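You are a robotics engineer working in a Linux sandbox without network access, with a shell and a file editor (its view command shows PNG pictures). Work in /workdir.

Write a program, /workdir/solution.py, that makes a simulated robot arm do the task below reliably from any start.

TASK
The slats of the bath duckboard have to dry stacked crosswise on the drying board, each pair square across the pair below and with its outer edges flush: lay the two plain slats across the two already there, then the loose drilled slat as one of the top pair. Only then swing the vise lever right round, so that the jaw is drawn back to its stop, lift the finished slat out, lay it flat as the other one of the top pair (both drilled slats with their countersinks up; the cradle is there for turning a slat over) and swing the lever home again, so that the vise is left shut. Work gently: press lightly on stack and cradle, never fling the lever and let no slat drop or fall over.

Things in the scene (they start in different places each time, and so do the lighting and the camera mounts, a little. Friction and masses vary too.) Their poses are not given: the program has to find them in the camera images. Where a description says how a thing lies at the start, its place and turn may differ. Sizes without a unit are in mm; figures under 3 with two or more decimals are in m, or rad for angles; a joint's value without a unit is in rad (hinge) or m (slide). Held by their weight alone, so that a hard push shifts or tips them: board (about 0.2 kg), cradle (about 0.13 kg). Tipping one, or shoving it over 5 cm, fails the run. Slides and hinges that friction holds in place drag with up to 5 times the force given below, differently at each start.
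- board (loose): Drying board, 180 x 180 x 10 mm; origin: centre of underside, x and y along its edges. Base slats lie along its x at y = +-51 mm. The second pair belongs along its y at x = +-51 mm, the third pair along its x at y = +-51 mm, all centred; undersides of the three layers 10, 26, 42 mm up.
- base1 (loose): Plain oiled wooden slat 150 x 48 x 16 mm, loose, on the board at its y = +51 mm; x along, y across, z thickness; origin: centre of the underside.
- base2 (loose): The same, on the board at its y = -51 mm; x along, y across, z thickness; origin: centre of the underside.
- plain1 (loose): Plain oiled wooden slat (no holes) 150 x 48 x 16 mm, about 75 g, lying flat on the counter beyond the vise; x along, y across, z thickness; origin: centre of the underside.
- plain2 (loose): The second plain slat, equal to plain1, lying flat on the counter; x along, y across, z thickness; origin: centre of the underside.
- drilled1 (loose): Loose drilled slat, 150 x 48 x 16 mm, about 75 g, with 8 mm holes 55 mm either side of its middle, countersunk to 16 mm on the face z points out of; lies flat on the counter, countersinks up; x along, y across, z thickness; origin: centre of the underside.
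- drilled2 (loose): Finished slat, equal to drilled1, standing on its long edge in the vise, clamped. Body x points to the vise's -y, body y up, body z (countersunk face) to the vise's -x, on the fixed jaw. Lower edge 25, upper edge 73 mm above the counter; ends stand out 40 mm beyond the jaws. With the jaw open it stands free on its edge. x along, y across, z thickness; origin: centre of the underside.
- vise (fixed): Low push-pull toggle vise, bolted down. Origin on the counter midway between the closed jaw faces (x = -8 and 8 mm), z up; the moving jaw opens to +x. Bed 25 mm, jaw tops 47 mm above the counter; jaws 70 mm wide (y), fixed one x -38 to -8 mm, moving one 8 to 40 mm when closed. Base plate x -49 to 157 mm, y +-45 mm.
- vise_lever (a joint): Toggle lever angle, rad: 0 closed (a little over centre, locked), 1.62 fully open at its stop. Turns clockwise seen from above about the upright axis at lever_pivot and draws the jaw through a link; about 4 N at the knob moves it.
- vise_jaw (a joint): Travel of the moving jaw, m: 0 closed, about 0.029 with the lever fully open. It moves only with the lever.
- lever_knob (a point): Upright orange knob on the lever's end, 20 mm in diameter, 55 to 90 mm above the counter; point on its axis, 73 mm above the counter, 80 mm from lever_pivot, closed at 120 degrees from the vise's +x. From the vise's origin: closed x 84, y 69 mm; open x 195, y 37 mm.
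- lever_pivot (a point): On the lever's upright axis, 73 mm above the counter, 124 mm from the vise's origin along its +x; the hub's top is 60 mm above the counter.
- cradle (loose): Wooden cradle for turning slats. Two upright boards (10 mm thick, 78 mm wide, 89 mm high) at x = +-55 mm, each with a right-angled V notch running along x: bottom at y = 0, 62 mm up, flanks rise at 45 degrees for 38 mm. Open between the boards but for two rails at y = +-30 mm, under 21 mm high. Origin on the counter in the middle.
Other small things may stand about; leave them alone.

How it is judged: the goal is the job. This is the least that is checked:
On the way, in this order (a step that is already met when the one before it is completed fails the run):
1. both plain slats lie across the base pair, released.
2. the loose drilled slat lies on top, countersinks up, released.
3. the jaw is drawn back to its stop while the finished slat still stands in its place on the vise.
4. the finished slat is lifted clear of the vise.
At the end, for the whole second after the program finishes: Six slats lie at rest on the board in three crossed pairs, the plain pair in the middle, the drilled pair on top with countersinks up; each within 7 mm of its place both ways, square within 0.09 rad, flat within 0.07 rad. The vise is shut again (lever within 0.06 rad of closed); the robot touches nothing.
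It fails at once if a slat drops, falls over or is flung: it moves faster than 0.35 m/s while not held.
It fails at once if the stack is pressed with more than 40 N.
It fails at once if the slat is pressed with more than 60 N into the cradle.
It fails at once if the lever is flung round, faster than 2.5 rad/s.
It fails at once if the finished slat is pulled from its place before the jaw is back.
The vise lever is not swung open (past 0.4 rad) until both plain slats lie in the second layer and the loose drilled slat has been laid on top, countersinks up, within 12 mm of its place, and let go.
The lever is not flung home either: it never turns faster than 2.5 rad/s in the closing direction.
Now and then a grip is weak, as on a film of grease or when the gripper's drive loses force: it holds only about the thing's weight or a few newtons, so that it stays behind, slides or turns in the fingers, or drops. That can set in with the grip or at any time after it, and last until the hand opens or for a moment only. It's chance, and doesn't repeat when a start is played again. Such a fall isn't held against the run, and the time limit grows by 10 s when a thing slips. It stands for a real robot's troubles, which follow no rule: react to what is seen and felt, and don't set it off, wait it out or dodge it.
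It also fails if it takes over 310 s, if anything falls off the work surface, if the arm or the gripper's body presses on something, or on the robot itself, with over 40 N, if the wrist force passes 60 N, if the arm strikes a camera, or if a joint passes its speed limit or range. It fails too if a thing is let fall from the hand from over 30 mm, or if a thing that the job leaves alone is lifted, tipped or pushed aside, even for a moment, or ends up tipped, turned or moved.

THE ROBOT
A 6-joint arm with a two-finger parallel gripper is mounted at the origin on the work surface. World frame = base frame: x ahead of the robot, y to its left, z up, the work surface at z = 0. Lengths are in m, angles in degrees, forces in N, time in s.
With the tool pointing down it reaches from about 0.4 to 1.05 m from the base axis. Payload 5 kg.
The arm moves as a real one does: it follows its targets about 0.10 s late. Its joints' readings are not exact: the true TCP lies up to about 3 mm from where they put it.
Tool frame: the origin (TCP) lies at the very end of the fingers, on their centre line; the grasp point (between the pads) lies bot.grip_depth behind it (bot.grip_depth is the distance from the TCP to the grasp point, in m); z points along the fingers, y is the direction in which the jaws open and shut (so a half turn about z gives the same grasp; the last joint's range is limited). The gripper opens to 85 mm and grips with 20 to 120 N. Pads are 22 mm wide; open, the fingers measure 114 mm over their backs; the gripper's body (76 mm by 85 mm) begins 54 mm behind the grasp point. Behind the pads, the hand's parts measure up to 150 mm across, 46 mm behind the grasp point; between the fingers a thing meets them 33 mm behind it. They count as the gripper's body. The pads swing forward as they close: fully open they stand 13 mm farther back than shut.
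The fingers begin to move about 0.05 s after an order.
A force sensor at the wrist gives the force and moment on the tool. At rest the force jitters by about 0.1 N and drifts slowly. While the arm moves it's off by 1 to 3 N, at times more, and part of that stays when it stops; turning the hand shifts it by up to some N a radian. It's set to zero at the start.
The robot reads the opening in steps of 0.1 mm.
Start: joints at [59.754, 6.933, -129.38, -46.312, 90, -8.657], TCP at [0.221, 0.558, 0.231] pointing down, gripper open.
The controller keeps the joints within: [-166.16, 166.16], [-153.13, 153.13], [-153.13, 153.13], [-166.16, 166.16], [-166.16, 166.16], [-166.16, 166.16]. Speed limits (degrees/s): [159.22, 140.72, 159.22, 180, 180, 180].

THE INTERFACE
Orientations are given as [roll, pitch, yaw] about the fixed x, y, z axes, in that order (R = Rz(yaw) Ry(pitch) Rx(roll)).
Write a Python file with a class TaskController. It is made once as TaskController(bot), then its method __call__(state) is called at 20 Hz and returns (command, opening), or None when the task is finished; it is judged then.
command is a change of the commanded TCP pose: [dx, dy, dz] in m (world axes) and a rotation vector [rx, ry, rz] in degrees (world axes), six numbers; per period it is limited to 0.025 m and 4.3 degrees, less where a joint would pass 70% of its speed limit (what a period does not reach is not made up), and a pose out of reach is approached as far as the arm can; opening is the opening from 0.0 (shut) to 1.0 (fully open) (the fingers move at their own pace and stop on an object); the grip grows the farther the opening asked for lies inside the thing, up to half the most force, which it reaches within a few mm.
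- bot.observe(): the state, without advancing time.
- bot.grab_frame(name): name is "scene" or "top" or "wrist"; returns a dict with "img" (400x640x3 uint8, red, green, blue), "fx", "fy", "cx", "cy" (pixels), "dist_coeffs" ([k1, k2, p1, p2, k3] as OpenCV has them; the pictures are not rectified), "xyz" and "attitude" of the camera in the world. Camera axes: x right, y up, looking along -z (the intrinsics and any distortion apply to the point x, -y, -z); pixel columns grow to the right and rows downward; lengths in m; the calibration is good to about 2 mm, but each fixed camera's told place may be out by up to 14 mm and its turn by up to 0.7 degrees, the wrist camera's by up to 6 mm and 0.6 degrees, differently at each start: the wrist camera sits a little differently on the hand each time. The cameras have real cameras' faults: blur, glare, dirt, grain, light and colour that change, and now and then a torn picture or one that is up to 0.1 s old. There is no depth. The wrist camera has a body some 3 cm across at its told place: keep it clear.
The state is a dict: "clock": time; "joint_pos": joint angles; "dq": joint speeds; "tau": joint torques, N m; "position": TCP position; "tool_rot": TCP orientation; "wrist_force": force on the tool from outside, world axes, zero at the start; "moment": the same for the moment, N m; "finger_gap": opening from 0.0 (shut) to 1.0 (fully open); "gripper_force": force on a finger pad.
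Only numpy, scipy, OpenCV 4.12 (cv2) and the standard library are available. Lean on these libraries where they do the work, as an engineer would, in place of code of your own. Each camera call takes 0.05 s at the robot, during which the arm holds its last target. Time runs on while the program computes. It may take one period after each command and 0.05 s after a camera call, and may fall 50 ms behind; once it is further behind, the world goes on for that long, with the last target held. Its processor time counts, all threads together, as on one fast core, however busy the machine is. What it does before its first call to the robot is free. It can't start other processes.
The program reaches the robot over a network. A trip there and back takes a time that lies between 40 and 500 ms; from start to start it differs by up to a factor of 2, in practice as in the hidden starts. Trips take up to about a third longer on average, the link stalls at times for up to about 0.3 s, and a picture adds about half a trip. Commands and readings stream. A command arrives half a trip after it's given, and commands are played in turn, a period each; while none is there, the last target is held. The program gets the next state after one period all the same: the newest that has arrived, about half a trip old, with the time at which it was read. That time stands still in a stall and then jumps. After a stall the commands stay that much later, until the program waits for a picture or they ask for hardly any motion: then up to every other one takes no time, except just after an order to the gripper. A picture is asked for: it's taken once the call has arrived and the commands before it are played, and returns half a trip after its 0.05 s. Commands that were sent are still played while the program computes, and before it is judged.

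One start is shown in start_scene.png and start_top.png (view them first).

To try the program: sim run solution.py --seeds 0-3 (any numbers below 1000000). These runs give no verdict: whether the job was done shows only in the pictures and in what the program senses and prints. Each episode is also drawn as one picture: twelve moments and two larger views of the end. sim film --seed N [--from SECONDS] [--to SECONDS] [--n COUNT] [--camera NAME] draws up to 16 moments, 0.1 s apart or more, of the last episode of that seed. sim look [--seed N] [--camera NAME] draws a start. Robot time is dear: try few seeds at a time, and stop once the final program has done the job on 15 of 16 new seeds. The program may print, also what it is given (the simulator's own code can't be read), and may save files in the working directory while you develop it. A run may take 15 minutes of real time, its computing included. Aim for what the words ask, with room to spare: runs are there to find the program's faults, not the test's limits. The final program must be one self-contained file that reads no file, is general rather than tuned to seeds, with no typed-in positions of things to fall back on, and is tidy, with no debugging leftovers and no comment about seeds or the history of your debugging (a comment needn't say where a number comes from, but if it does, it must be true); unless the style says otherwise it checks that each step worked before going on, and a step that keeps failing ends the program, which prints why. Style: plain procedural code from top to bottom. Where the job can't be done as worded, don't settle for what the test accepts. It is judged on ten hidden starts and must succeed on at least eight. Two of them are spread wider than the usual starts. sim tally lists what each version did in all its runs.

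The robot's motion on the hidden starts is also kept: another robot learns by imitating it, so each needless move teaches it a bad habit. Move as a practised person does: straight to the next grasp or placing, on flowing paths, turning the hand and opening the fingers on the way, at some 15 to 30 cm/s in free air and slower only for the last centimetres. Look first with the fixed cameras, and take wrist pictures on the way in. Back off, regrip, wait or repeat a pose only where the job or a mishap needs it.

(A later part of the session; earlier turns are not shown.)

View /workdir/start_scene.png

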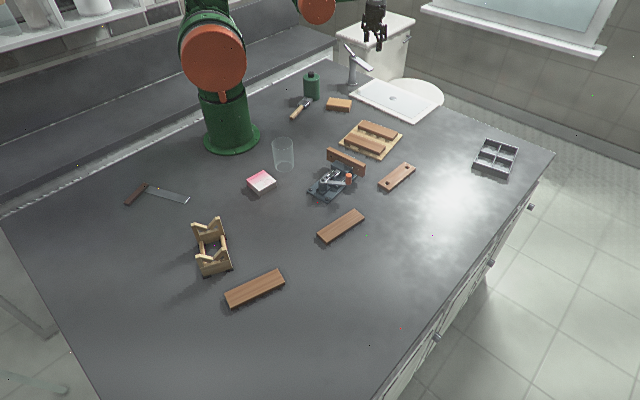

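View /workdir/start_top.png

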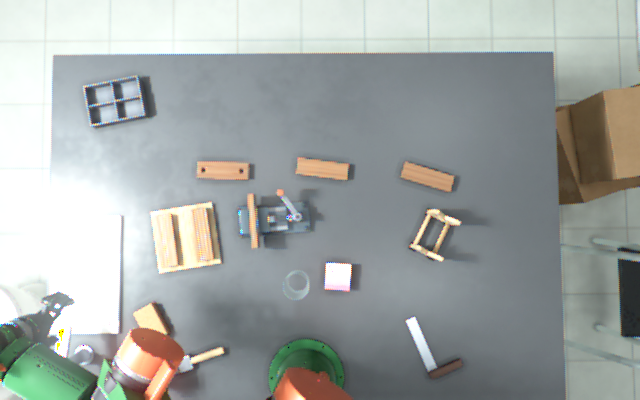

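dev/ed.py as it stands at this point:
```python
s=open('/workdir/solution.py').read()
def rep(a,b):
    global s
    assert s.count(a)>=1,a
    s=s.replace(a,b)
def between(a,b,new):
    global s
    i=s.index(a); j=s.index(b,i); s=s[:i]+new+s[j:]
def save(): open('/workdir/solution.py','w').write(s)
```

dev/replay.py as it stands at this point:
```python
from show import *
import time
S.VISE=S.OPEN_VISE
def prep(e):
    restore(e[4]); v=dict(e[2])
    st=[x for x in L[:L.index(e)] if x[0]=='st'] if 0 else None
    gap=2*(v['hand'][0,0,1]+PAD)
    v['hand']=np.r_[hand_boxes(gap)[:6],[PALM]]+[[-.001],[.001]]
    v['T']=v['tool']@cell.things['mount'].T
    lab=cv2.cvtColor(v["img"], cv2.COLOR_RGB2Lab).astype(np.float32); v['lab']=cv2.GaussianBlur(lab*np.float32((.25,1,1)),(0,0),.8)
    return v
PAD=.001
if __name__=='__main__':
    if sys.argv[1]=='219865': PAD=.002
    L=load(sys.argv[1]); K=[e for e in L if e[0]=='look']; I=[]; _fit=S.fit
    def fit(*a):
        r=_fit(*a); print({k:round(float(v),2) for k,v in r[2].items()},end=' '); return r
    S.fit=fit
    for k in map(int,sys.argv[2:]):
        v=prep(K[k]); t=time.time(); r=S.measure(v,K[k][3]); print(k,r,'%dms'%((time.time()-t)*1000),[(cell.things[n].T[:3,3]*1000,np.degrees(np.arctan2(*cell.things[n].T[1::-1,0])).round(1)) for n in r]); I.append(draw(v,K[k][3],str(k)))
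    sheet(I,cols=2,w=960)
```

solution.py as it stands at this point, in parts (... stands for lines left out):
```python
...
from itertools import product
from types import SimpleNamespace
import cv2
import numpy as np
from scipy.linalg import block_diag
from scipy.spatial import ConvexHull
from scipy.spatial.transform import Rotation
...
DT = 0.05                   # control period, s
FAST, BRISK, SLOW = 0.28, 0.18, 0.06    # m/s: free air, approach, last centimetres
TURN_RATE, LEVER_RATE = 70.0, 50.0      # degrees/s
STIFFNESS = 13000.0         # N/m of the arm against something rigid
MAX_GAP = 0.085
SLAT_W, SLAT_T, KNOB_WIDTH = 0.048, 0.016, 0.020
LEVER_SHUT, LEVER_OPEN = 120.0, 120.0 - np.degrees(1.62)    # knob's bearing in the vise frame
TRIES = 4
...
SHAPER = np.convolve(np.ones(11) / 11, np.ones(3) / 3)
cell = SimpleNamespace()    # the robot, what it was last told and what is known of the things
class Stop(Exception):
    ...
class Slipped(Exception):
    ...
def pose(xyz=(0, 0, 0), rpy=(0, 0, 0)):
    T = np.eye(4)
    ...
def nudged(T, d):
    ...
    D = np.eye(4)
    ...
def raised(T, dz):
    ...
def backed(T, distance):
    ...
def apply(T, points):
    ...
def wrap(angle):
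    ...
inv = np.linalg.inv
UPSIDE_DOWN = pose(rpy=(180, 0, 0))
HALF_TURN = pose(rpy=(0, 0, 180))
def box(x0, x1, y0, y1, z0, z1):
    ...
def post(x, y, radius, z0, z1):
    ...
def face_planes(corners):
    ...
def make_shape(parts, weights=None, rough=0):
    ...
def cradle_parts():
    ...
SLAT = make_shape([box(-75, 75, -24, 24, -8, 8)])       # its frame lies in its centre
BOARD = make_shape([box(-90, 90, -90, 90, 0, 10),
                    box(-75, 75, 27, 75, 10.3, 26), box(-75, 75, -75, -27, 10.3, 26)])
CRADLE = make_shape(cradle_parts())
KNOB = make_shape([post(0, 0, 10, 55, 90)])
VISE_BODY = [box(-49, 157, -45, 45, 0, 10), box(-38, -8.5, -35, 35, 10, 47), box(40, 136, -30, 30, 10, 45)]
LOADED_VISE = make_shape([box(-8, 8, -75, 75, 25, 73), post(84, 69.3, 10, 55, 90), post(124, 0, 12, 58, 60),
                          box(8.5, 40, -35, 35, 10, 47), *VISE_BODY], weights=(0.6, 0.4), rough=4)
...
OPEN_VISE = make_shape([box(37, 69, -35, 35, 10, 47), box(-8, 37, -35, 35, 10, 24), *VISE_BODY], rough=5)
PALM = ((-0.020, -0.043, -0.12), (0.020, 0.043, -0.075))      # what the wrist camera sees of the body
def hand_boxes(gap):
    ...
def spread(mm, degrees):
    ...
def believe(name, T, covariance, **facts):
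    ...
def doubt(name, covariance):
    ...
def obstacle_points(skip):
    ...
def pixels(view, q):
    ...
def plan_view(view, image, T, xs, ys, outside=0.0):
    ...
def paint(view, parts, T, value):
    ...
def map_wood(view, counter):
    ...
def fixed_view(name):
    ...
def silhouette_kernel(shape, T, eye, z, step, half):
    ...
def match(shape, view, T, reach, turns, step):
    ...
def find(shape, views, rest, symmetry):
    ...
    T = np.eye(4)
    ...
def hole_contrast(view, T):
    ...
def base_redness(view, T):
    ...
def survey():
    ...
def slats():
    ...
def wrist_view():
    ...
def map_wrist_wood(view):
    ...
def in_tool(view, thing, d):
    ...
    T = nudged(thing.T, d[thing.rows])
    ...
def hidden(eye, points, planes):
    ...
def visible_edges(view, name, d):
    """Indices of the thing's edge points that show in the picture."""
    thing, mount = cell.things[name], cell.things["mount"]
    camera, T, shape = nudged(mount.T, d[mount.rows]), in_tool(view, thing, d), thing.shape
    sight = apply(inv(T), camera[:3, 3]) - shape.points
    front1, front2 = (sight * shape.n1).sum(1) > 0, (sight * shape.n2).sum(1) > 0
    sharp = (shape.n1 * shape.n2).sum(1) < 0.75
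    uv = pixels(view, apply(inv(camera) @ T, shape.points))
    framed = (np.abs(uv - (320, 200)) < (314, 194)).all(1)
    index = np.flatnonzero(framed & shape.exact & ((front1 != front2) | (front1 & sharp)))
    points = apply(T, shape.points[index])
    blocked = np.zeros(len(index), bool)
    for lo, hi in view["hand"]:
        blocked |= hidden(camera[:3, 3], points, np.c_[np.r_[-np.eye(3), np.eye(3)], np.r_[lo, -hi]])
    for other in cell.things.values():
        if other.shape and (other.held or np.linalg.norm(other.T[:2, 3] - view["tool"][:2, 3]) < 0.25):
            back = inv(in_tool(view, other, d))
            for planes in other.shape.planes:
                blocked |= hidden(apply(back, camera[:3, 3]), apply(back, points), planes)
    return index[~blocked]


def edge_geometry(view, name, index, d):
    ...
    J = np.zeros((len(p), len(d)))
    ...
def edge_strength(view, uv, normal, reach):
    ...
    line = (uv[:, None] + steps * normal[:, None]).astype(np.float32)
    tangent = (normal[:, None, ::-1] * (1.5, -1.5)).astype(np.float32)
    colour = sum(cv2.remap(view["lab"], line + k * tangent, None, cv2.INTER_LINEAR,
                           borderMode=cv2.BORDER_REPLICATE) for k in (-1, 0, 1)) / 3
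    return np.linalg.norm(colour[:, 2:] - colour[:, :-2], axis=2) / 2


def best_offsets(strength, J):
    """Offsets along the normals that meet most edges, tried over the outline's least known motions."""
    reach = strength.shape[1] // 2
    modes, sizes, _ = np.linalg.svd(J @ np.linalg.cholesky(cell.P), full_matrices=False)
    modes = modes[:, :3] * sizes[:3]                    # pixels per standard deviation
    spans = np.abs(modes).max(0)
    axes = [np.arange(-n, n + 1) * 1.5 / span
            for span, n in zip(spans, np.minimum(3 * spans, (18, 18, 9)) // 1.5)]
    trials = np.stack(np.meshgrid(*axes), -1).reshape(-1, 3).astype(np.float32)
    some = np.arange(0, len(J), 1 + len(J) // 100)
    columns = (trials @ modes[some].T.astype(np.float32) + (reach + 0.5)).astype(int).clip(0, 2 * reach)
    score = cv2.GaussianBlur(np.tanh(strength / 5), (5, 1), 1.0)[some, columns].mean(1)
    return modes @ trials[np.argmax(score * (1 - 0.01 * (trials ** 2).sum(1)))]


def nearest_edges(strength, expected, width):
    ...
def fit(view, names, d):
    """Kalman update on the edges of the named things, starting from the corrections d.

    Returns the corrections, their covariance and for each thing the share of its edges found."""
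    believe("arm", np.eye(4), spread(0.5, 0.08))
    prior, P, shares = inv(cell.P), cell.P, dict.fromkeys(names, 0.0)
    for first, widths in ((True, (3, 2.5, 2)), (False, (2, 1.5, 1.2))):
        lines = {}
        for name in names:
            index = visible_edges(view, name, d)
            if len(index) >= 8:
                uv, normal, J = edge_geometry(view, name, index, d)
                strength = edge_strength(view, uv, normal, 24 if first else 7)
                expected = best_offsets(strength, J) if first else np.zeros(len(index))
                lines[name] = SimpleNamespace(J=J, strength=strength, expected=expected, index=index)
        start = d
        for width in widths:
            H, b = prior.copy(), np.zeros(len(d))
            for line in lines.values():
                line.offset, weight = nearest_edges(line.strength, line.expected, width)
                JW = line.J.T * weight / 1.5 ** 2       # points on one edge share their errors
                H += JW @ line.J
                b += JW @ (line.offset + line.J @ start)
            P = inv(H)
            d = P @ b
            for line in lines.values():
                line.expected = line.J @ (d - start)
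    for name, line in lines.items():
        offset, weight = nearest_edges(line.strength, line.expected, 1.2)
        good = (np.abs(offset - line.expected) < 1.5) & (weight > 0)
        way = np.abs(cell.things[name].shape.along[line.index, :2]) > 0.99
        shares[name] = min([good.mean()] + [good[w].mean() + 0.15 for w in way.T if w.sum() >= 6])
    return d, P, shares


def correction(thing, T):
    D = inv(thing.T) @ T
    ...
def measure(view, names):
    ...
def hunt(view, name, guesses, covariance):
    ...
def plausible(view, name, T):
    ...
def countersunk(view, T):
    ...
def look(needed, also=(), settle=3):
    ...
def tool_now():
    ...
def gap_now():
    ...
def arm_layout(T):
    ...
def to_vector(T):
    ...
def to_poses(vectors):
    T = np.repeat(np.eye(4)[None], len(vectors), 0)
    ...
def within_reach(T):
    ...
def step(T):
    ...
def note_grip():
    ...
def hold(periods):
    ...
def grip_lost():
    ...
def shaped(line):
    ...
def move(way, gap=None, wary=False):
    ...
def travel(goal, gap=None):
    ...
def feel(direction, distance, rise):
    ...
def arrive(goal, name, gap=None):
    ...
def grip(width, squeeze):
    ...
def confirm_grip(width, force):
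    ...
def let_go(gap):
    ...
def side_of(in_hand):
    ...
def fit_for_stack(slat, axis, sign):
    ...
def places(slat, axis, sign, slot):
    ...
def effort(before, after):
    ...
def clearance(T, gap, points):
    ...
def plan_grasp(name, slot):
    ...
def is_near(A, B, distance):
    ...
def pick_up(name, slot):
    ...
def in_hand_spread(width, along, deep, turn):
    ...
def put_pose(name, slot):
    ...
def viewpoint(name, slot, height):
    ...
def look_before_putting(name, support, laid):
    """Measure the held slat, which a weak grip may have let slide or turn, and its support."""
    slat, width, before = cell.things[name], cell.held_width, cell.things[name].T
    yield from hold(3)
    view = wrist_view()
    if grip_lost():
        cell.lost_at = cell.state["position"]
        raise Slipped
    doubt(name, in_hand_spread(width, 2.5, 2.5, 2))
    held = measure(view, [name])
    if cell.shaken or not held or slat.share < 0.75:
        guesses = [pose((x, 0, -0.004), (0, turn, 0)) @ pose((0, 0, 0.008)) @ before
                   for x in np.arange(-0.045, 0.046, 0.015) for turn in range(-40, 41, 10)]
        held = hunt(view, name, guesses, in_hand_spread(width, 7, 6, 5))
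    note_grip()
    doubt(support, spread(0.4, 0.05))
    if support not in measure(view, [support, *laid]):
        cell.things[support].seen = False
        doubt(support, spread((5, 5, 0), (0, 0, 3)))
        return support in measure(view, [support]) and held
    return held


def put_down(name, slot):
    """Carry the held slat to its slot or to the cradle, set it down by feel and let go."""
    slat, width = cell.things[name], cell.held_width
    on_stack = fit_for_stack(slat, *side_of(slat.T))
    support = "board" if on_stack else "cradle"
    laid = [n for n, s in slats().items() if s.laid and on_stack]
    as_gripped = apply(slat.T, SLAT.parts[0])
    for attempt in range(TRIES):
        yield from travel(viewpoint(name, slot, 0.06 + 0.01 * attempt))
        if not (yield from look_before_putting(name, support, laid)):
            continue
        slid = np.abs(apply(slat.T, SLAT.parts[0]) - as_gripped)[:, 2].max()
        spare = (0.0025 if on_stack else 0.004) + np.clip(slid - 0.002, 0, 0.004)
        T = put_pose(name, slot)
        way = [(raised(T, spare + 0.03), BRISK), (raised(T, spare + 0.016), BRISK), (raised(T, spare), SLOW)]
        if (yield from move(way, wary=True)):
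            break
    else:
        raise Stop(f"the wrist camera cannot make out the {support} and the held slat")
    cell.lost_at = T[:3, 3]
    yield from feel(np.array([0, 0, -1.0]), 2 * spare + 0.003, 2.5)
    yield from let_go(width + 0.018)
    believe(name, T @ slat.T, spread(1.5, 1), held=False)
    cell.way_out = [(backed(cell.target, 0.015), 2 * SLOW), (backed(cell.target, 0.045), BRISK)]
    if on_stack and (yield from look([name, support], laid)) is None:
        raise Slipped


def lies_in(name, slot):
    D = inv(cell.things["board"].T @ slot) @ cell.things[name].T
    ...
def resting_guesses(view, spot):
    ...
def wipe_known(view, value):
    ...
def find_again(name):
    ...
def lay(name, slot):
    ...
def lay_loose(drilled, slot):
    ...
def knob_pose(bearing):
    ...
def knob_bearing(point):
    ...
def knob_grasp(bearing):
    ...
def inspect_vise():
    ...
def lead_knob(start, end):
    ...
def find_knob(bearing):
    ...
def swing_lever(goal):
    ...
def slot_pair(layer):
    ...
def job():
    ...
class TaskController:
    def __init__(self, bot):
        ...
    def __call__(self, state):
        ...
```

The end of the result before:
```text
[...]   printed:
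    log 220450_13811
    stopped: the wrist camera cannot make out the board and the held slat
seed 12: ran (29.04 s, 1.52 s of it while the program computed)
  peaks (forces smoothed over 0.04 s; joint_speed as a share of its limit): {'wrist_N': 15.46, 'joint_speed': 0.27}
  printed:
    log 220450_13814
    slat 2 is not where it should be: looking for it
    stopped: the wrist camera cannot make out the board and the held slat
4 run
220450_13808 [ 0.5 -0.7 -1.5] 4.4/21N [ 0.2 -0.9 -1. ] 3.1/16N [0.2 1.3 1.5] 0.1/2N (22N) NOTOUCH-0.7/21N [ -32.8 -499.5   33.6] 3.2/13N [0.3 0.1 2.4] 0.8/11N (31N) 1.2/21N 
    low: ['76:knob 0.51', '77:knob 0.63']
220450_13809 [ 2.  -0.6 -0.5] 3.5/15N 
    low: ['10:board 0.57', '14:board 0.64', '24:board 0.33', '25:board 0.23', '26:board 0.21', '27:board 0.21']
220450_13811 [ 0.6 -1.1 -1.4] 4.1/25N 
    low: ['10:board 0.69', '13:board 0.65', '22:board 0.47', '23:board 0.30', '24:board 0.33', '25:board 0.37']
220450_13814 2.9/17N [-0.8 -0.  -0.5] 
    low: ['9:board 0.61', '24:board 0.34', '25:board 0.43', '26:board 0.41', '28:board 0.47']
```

```bash
cd /workdir/dev; python3 show.py 220450_13814; cp ../m.png ../m0.png; python3 show.py 220450_13809;  python3 show.py 220450_13809 3 4 8 10 >/dev/null
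```

View /workdir/m.png

View /workdir/m0.png

```text
0 4.9 [{'slat 2': 1.0}] 31ms mount [-0.3  0.2  3.2] [ 0.1 -0.  -0. ] sd [3.3 3.2 1.7] Fmax 3
1 7.0 [{'slat 2': 1.0}] 4ms mount [-0.3 -0.7  2.2] [ 0.1 -0.1  0.1] sd [0.9 1.8 0.9] Fmax 1
2 9.3 [{'slat 2': 0.96}] 6ms mount [-0.3 -0.7  2.1] [ 0.1 -0.1  0.1] sd [0.9 1.8 0.9] Fmax 9
3 9.3 [{'board': 0.61}] 27ms mount [-0.6 -0.6  2.3] [ 0.2 -0.   0.1] sd [0.8 1.7 0.8] Fmax 0
   9.3 descend to z 32.0
   12.4 feel True reached 2.9 mm
4 13.0 [{'slat 2': 1.0, 'board': 0.44}, {'slat 2': 1.0}] 23ms mount [-0.9 -0.6  2.2] [ 0.1 -0.   0.1] sd [0.8 1.3 0.7] Fmax 17
5 13.4 [{'slat 2': 0.98, 'board': 0.53}, {'slat 2': 0.98}] 15ms mount [-0.9 -0.6  2.2] [0.1 0.  0.1] sd [0.8 1.3 0.7] Fmax 1
6 15.0 [{'slat 2': 1.0}] 15ms mount [-0.9 -0.7  2.3] [ 0.1 -0.   0.1] sd [0.8 1.3 0.7] Fmax 1
   15.0 slat 2 off [-0.8 -0.  -0.5] rot [  1.6   0.2 179.9]
7 18.4 [{'slat 1': 1.0}] 23ms mount [-1.  -0.7  2.3] [ 0.2 -0.1  0.1] sd [0.8 1.3 0.7] Fmax 2
8 20.3 [{'slat 1': 1.0}] 3ms mount [-1.1 -0.8  1.9] [ 0.2 -0.1  0.1] sd [0.7 1.1 0.6] Fmax 1
9 24.0 [{'slat 1': 1.0}] 3ms mount [-1.1 -0.8  1.9] [ 0.2 -0.1  0.2] sd [0.7 1.1 0.6] Fmax 12
10 24.0 [{'board': 0.27, 'slat 2': 0.93}, {'slat 2': 0.93}] 15ms mount [-1.3 -0.7  1.9] [ 0.3 -0.   0.3] sd [0.7 1.1 0.6] Fmax 0
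11 24.0 [{'board': 0.34}] 27ms mount [-1.3 -0.7  1.9] [ 0.3 -0.   0.3] sd [0.7 1.1 0.6] Fmax 0
12 25.2 [{'slat 1': 0.97}] 3ms mount [-1.3 -0.7  1.9] [ 0.3 -0.   0.3] sd [0.7 1.1 0.6] Fmax 1
13 25.2 [{'board': 0.43, 'slat 2': 0.86}, {'slat 2': 0.86}] 35ms mount [-1.3 -0.7  1.9] [ 0.3 -0.   0.3] sd [0.7 1.1 0.6] Fmax 0
14 25.2 [{'board': 0.43}] 23ms mount [-1.3 -0.7  1.9] [ 0.3 -0.   0.3] sd [0.7 1.1 0.6] Fmax 0
15 26.4 [{'slat 1': 0.97}] 4ms mount [-1.3 -0.7  1.9] [ 0.3 -0.   0.3] sd [0.7 1.1 0.6] Fmax 1
16 26.4 [{'board': 0.32, 'slat 2': 0.73}, {'slat 2': 0.73}] 31ms mount [-1.3 -0.7  1.9] [ 0.3 -0.   0.3] sd [0.7 1.1 0.6] Fmax 0
17 26.4 [{'board': 0.41}] 23ms mount [-1.3 -0.7  1.9] [ 0.3 -0.   0.3] sd [0.7 1.1 0.6] Fmax 0
18 27.6 [{'slat 1': 0.97}] 4ms mount [-1.3 -0.7  1.9] [ 0.3 -0.   0.3] sd [0.7 1.1 0.6] Fmax 1
19 27.6 [{'board': 0.47, 'slat 2': 0.78}, {'slat 2': 0.71}] 35ms mount [-1.3 -0.7  1.9] [ 0.3 -0.   0.3] sd [0.7 1.1 0.6] Fmax 0
20 27.6 [{'board': 0.47}] 28ms mount [-1.3 -0.7  1.9] [ 0.3 -0.   0.3] sd [0.7 1.1 0.6] Fmax 0
0 5.0 [{'slat 3': 1.0}] 28ms mount [-0.2 -0.2  1.1] [ 0.2 -0.  -0. ] sd [3.3 3.2 1.7] Fmax 2
1 7.2 [{'slat 3': 1.0}] 8ms mount [-0.4  0.7 -0.4] [ 0.3 -0.  -0.1] sd [0.9 1.8 0.9] Fmax 2
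2 9.5 [{'slat 3': 1.0}] 4ms mount [-0.4  0.7 -0.4] [ 0.3 -0.  -0.1] sd [0.9 1.8 0.9] Fmax 8
3 9.5 [{'board': 0.57}] 31ms mount [-1.   1.  -0.2] [ 0.5  0.1 -0. ] sd [0.8 1.8 0.9] Fmax 0
   9.5 descend to z 32.3
   13.2 feel True reached 3.5 mm
4 13.8 [{'slat 3': 0.98, 'board': 0.64}] 11ms mount [-1.2  1.1 -0.2] [ 0.4  0.1 -0. ] sd [0.8 1.3 0.7] Fmax 12
   13.8 slat 3 off [ 2.  -0.6 -0.5] rot [ 0.1 -0.  -0.2]
5 17.7 [{'slat 1': 1.0}] 23ms mount [-1.4  1.  -0.2] [ 0.5  0.1 -0. ] sd [0.8 1.3 0.7] Fmax 15
6 19.7 [{'slat 1': 1.0}] 4ms mount [-1.5  1.1 -0.7] [ 0.5  0.1 -0.1] sd [0.7 1.2 0.6] Fmax 1
7 23.6 [{'slat 1': 0.97}] 7ms mount [-1.5  1.2 -0.7] [ 0.5  0.1 -0.1] sd [0.7 1.2 0.6] Fmax 9
8 23.6 [{'board': 0.22, 'slat 3': 0.89}, {'slat 3': 0.89}] 15ms mount [-1.5  1.  -0.7] [ 0.5  0.1 -0.1] sd [0.6 1.2 0.6] Fmax 0
9 23.6 [{'board': 0.33}] 35ms mount [-1.5  1.  -0.7] [ 0.5  0.1 -0.1] sd [0.6 1.2 0.6] Fmax 0
10 24.9 [{'slat 1': 0.94}] 7ms mount [-1.5  1.  -0.7] [ 0.5  0.1 -0.1] sd [0.6 1.2 0.6] Fmax 1
11 24.9 [{'board': 0.32, 'slat 3': 0.94}, {'slat 3': 0.94}] 38ms mount [-1.5  1.  -0.7] [ 0.5  0.  -0.1] sd [0.6 1.1 0.6] Fmax 0
12 24.9 [{'board': 0.23}] 24ms mount [-1.5  1.  -0.7] [ 0.5  0.  -0.1] sd [0.6 1.1 0.6] Fmax 0
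13 26.1 [{'slat 1': 1.0}] 7ms mount [-1.5  1.  -0.7] [ 0.5  0.  -0.1] sd [0.6 1.1 0.6] Fmax 1
14 26.1 [{'board': 0.32, 'slat 3': 0.87}, {'slat 3': 0.94}] 35ms mount [-1.5  0.9 -0.7] [ 0.5  0.  -0.1] sd [0.6 1.1 0.6] Fmax 0
15 26.1 [{'board': 0.21}] 27ms mount [-1.5  0.9 -0.7] [ 0.5  0.  -0.1] sd [0.6 1.1 0.6] Fmax 0
16 27.4 [{'slat 1': 1.0}] 4ms mount [-1.4  0.9 -0.7] [ 0.5  0.  -0.1] sd [0.6 1.1 0.6] Fmax 1
17 27.4 [{'board': 0.21, 'slat 3': 0.91}, {'slat 3': 0.99}] 35ms mount [-1.4  0.9 -0.7] [ 0.5  0.  -0.1] sd [0.5 1.1 0.6] Fmax 0
18 27.4 [{'board': 0.21}] 27ms mount [-1.4  0.9 -0.7] [ 0.5  0.  -0.1] sd [0.5 1.1 0.6] Fmax 0
```

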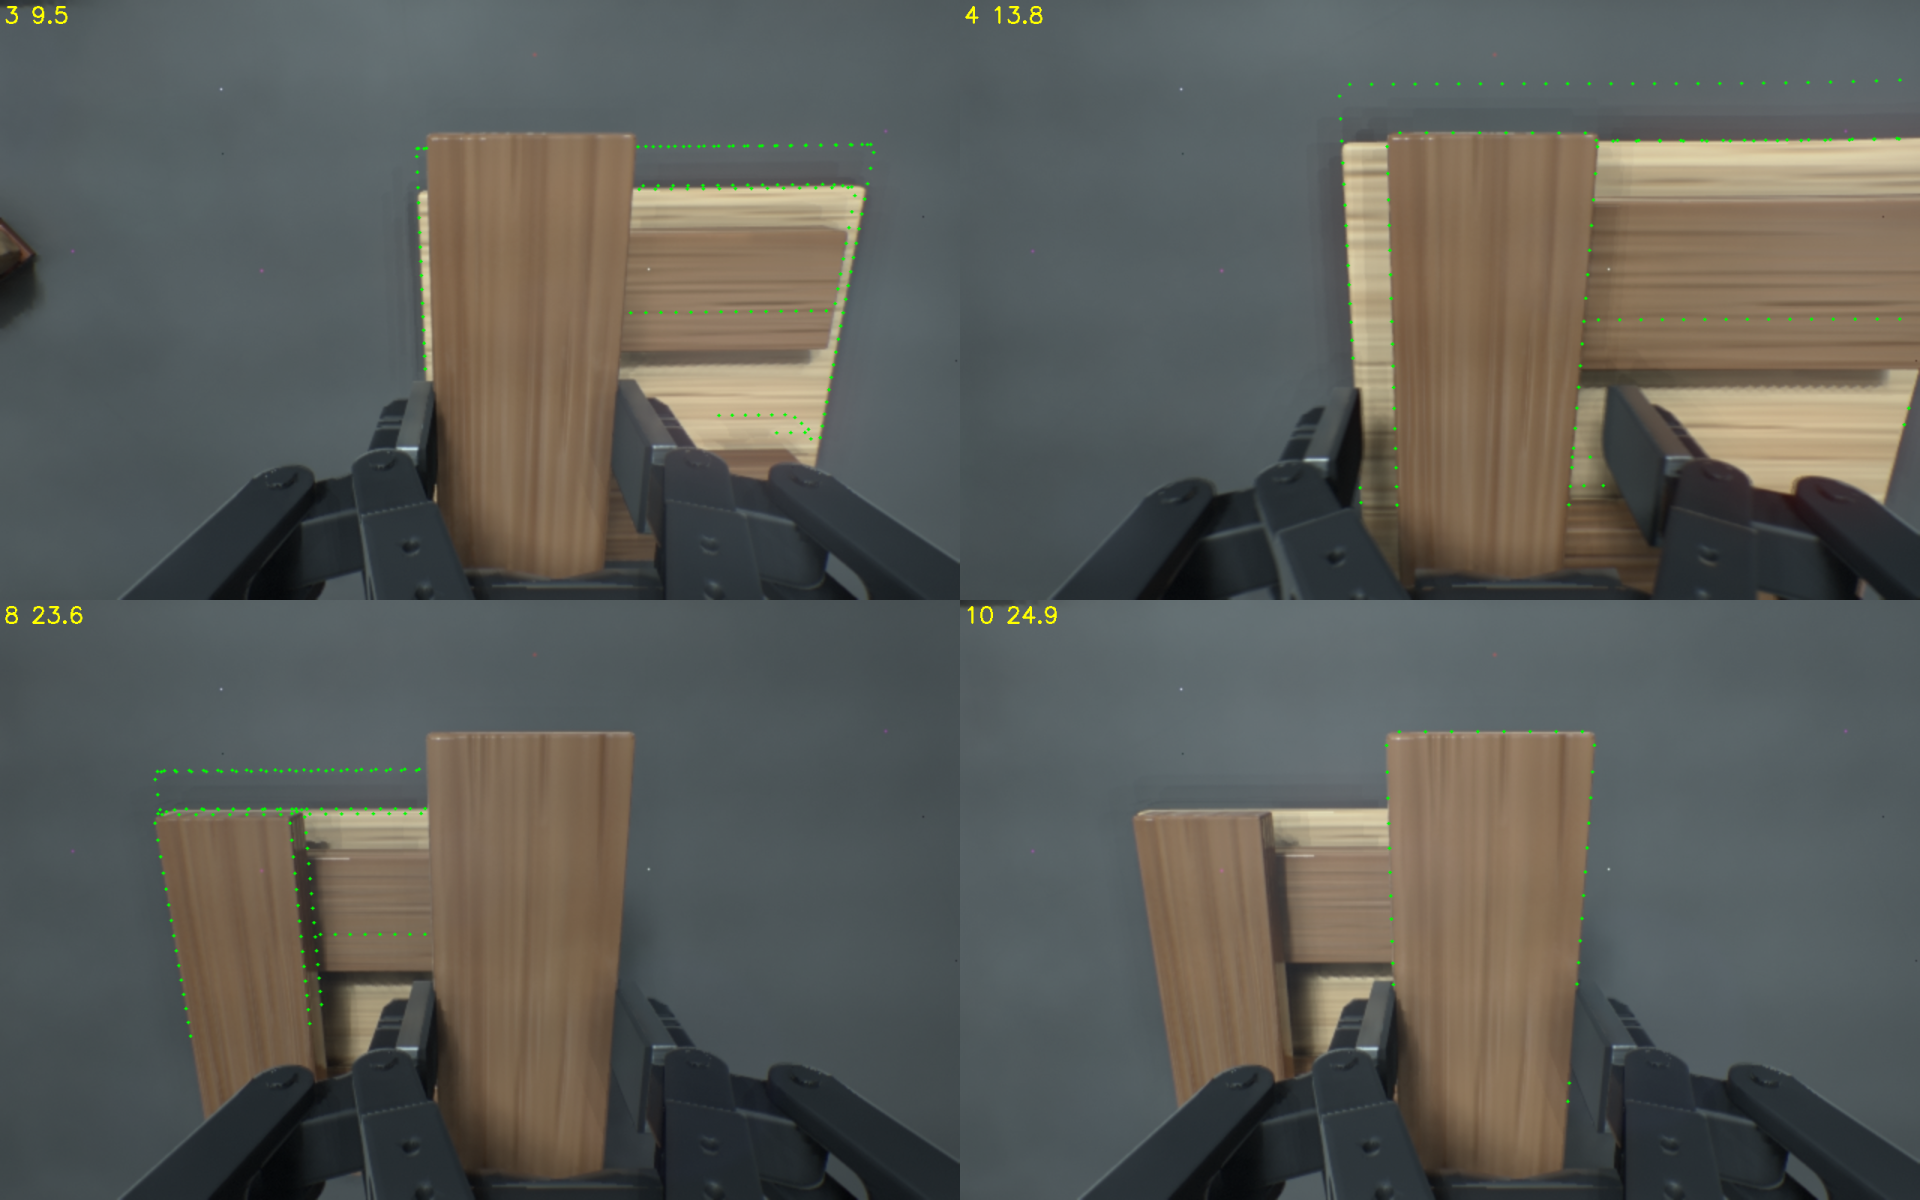

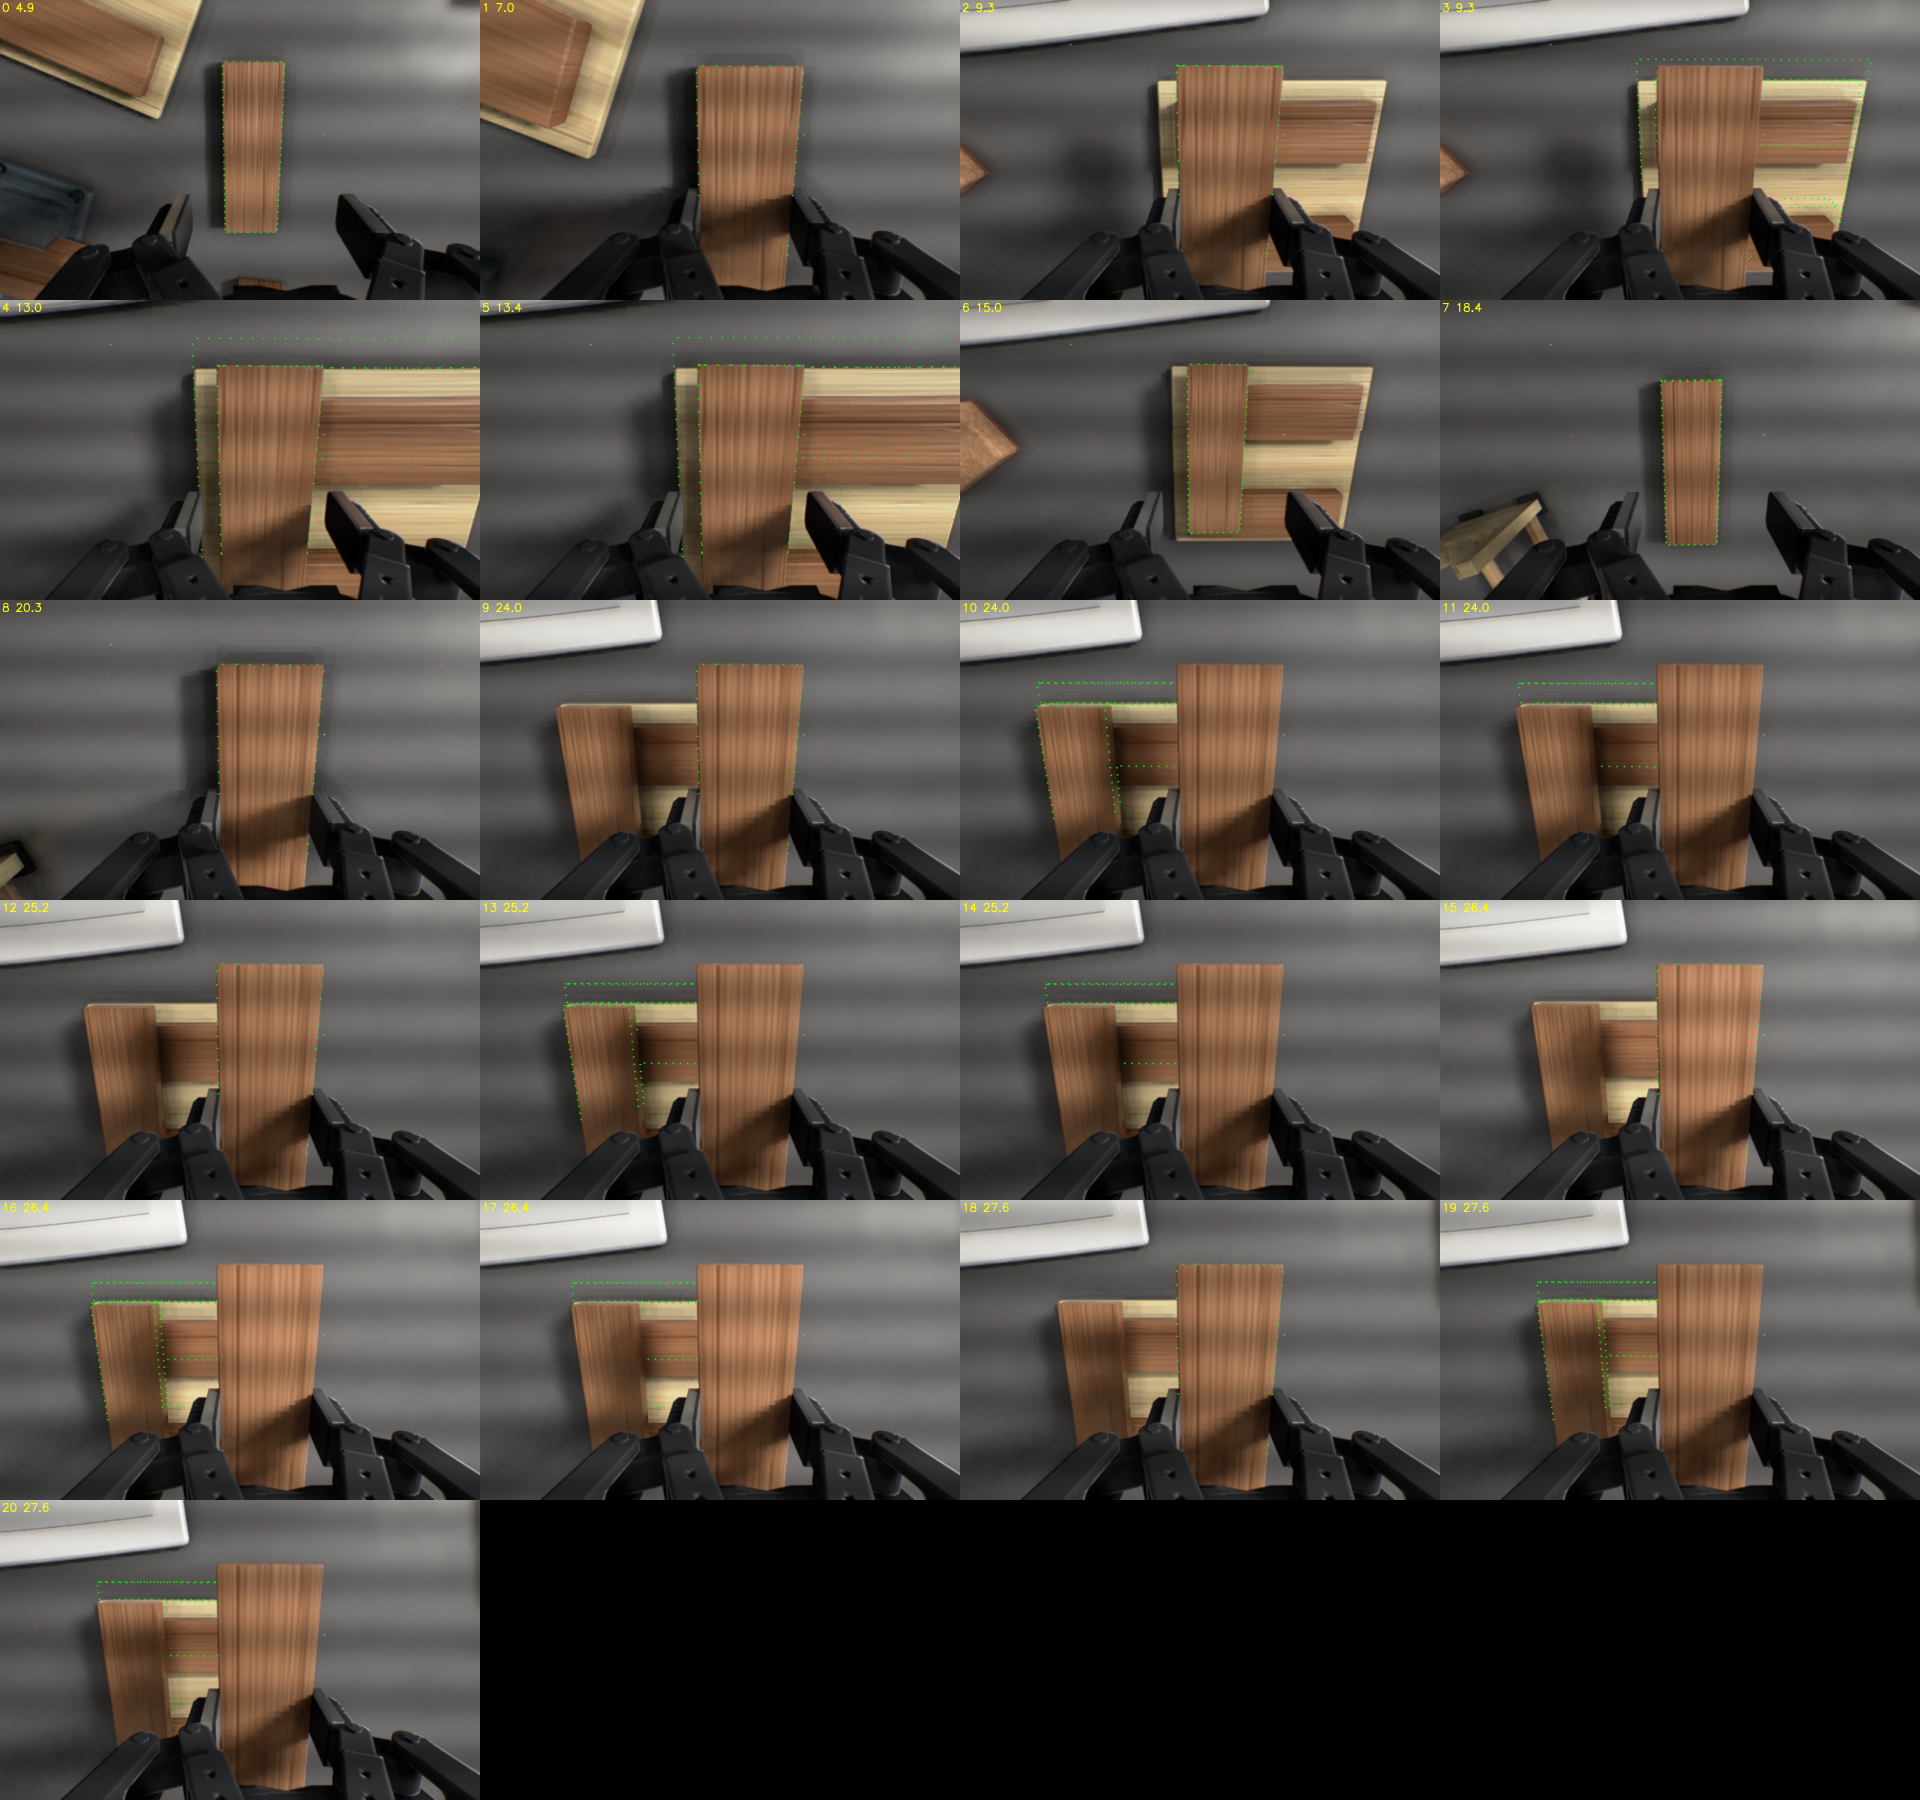

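```bash
cd /workdir/dev; python3 - <<'E'
from ed import *
rep("def best_offsets(strength, J):","def best_offsets(strength, J, limit):")
rep("np.minimum(3 * spans, (18, 18, 9)) // 1.5","np.minimum(3 * spans, np.minimum(limit, (18, 18, 9))) // 1.5")
rep("best_offsets(strength, J) if first else np.zeros(len(index))","best_offsets(strength, J, 18 if cell.things[name].seen else 6) if first else 0 * uv[:, 0]")
rep('''    sight = apply(inv(T), camera[:3, 3]) - shape.points
    front1, front2 = (sight * shape.n1).sum(1) > 0, (sight * shape.n2).sum(1) > 0
''','''    sight = apply(inv(T), camera[:3, 3]) - shape.points
    front1, front2 = ((sight * n).sum(1) > 0.03 * np.linalg.norm(sight, axis=1) for n in (shape.n1, shape.n2))
''')
rep("& (weight > 0)\n","& (weight > 0.2)\n")
rep('''    if support not in measure(view, [support, *laid]):
        cell.things[support].seen = False
        doubt(support, spread((5, 5, 0), (0, 0, 3)))
        return support in measure(view, [support]) and held
    return held
''','''    if not measure(view, [support, *laid]):
        cell.things[support].seen = False
        doubt(support, spread((5, 5, 0), (0, 0, 3)))
        return measure(view, [support]) and held
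    return held
''')
rep("look([name, support], laid)","look([name], [support, *laid])")
save()
E
cat > stress.py <<'E'
from replay import *
rng=np.random.default_rng(0)
for id in sys.argv[1:]:
  L=load(id); K=[e for e in L if e[0]=='look']; seen=set()
  for k,e in enumerate(K):
    n=e[3][0]
    if e[4][0][n]['seen'] or n in seen: continue
    seen.add(n); R=[];sh=[]
    for tr in range(12):
        v=prep(e); t=cell.things[n]; T0=t.T
        if tr: t.T=nudged(t.T,np.r_[rng.uniform(-.015,.015,2),0,0,0,rng.uniform(-.08,.08)])
        r=measure(v,[n]); R.append(correction(SimpleNamespace(T=T0),t.T)[[0,1,5]]*[1e3,1e3,57] if r else np.full(3,np.nan)); sh.append(t.share if r else 0)
    R=np.array(R); m=np.nanmedian(R,0)
    print(id,k,n,m,'maxdev',np.nanmax(np.abs(R-m),0),'share %.2f..%.2f'%(min(sh),max(sh)))
E
python3 stress.py 220450_13808 220450_13809 220450_13811 220450_13814 220195_8457 220195_8458
```

```text
220450_13808 0 slat 2 [ 8.6 -0.2 -0.7] maxdev [1.8 1.8 0.1] share 1.00..1.00
220450_13808 3 board [-0.  18.6 -0.4] maxdev [0.4 3.4 0.6] share 0.00..0.57
220450_13808 5 slat 3 [ 0.8 -1.1  2.3] maxdev [0.5 0.2 0.1] share 0.82..0.90
220450_13808 10 slat 1 [-0.2 -1.8  0.8] maxdev [0.2 0.1 0. ] share 1.00..1.00
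220450_13808 15 vise [ 1.1  4.1 -1.3] maxdev [0.3 0.3 0.1] share 0.85..0.88
220450_13808 20 cradle [-5.3  1.4 -0.3] maxdev [0.2 0.3 0. ] share 0.90..0.91
220450_13809 0 slat 3 [ 2.5 -2.4  0.2] maxdev [1.8 1.4 0.1] share 1.00..1.00
220450_13809 3 board [nan nan nan] maxdev [nan nan nan] share 0.00..0.00
220450_13809 5 slat 1 [-6.4 -1.4  1. ] maxdev [0.3 0.1 0. ] share 1.00..1.00
220450_13811 0 slat 3 [ 8.  10.9 -1. ] maxdev [1.5 1.3 0.1] share 1.00..1.00
220450_13811 3 board [-6.1 19.7  1.8] maxdev [0.3 0.3 0. ] share 0.00..0.62
220450_13811 5 slat 1 [-5.2 -0.8  0.6] maxdev [0.4 0.2 0. ] share 1.00..1.00
220450_13814 0 slat 2 [ 3.7  2.4 -0.1] maxdev [1.5 1.7 0.1] share 1.00..1.00
220450_13814 3 board [  7.2 -15.3   0.1] maxdev [0.2 0.2 0. ] share 0.00..0.56
220450_13814 7 slat 1 [-10.8   3.3   0.8] maxdev [0.2 0.1 0. ] share 1.00..1.00
220195_8457 0 slat 3 [  0.3 -10.3   0.4] maxdev [1.8 1.7 0.1] share 1.00..1.00
220195_8457 2 board [-5.   3.6  0.7] maxdev [0.3 3.5 0.3] share 0.56..0.92
220195_8457 4 slat 1 [-0.3 -2.5  0.9] maxdev [0.3 0.1 0. ] share 1.00..1.00
220195_8457 8 slat 2 [-0.6 -2.3  0.2] maxdev [0.1 0.1 0. ] share 1.00..1.00
220195_8457 12 vise [ 2.1 -3.4  2.2] maxdev [0.3 0.4 0.1] share 0.88..0.90
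220195_8457 16 cradle [-3.  -1.7 -0.2] maxdev [0.4 0.3 0. ] share 0.91..0.92
220195_8458 0 slat 3 [ 0.4 -3.6  1.8] maxdev [1.4 1.6 0.1] share 0.82..0.82
220195_8458 2 board [ 4.7  0.5 -2.2] maxdev [0.1 0.4 0.1] share 0.93..0.95
220195_8458 4 slat 1 [2.7 1.6 0.3] maxdev [0.3 0.2 0. ] share 1.00..1.00
220195_8458 8 slat 2 [-0.7 -2.7  1.8] maxdev [0.3 0.1 0. ] share 1.00..1.00
220195_8458 12 vise [ 0.5  3.9 -0.8] maxdev [0.3 0.3 0.1] share 0.86..0.91
220195_8458 16 cradle [ 3.   3.1 -1.4] maxdev [0.4 0.3 0. ] share 0.85..0.88
/workdir/dev/stress.py:13: RuntimeWarning: All-NaN slice encountered
  R=np.array(R); m=np.nanmedian(R,0)
/workdir/dev/stress.py:14: RuntimeWarning: All-NaN slice encountered
  print(id,k,n,m,'maxdev',np.nanmax(np.abs(R-m),0),'share %.2f..%.2f'%(min(sh),max(sh)))
```

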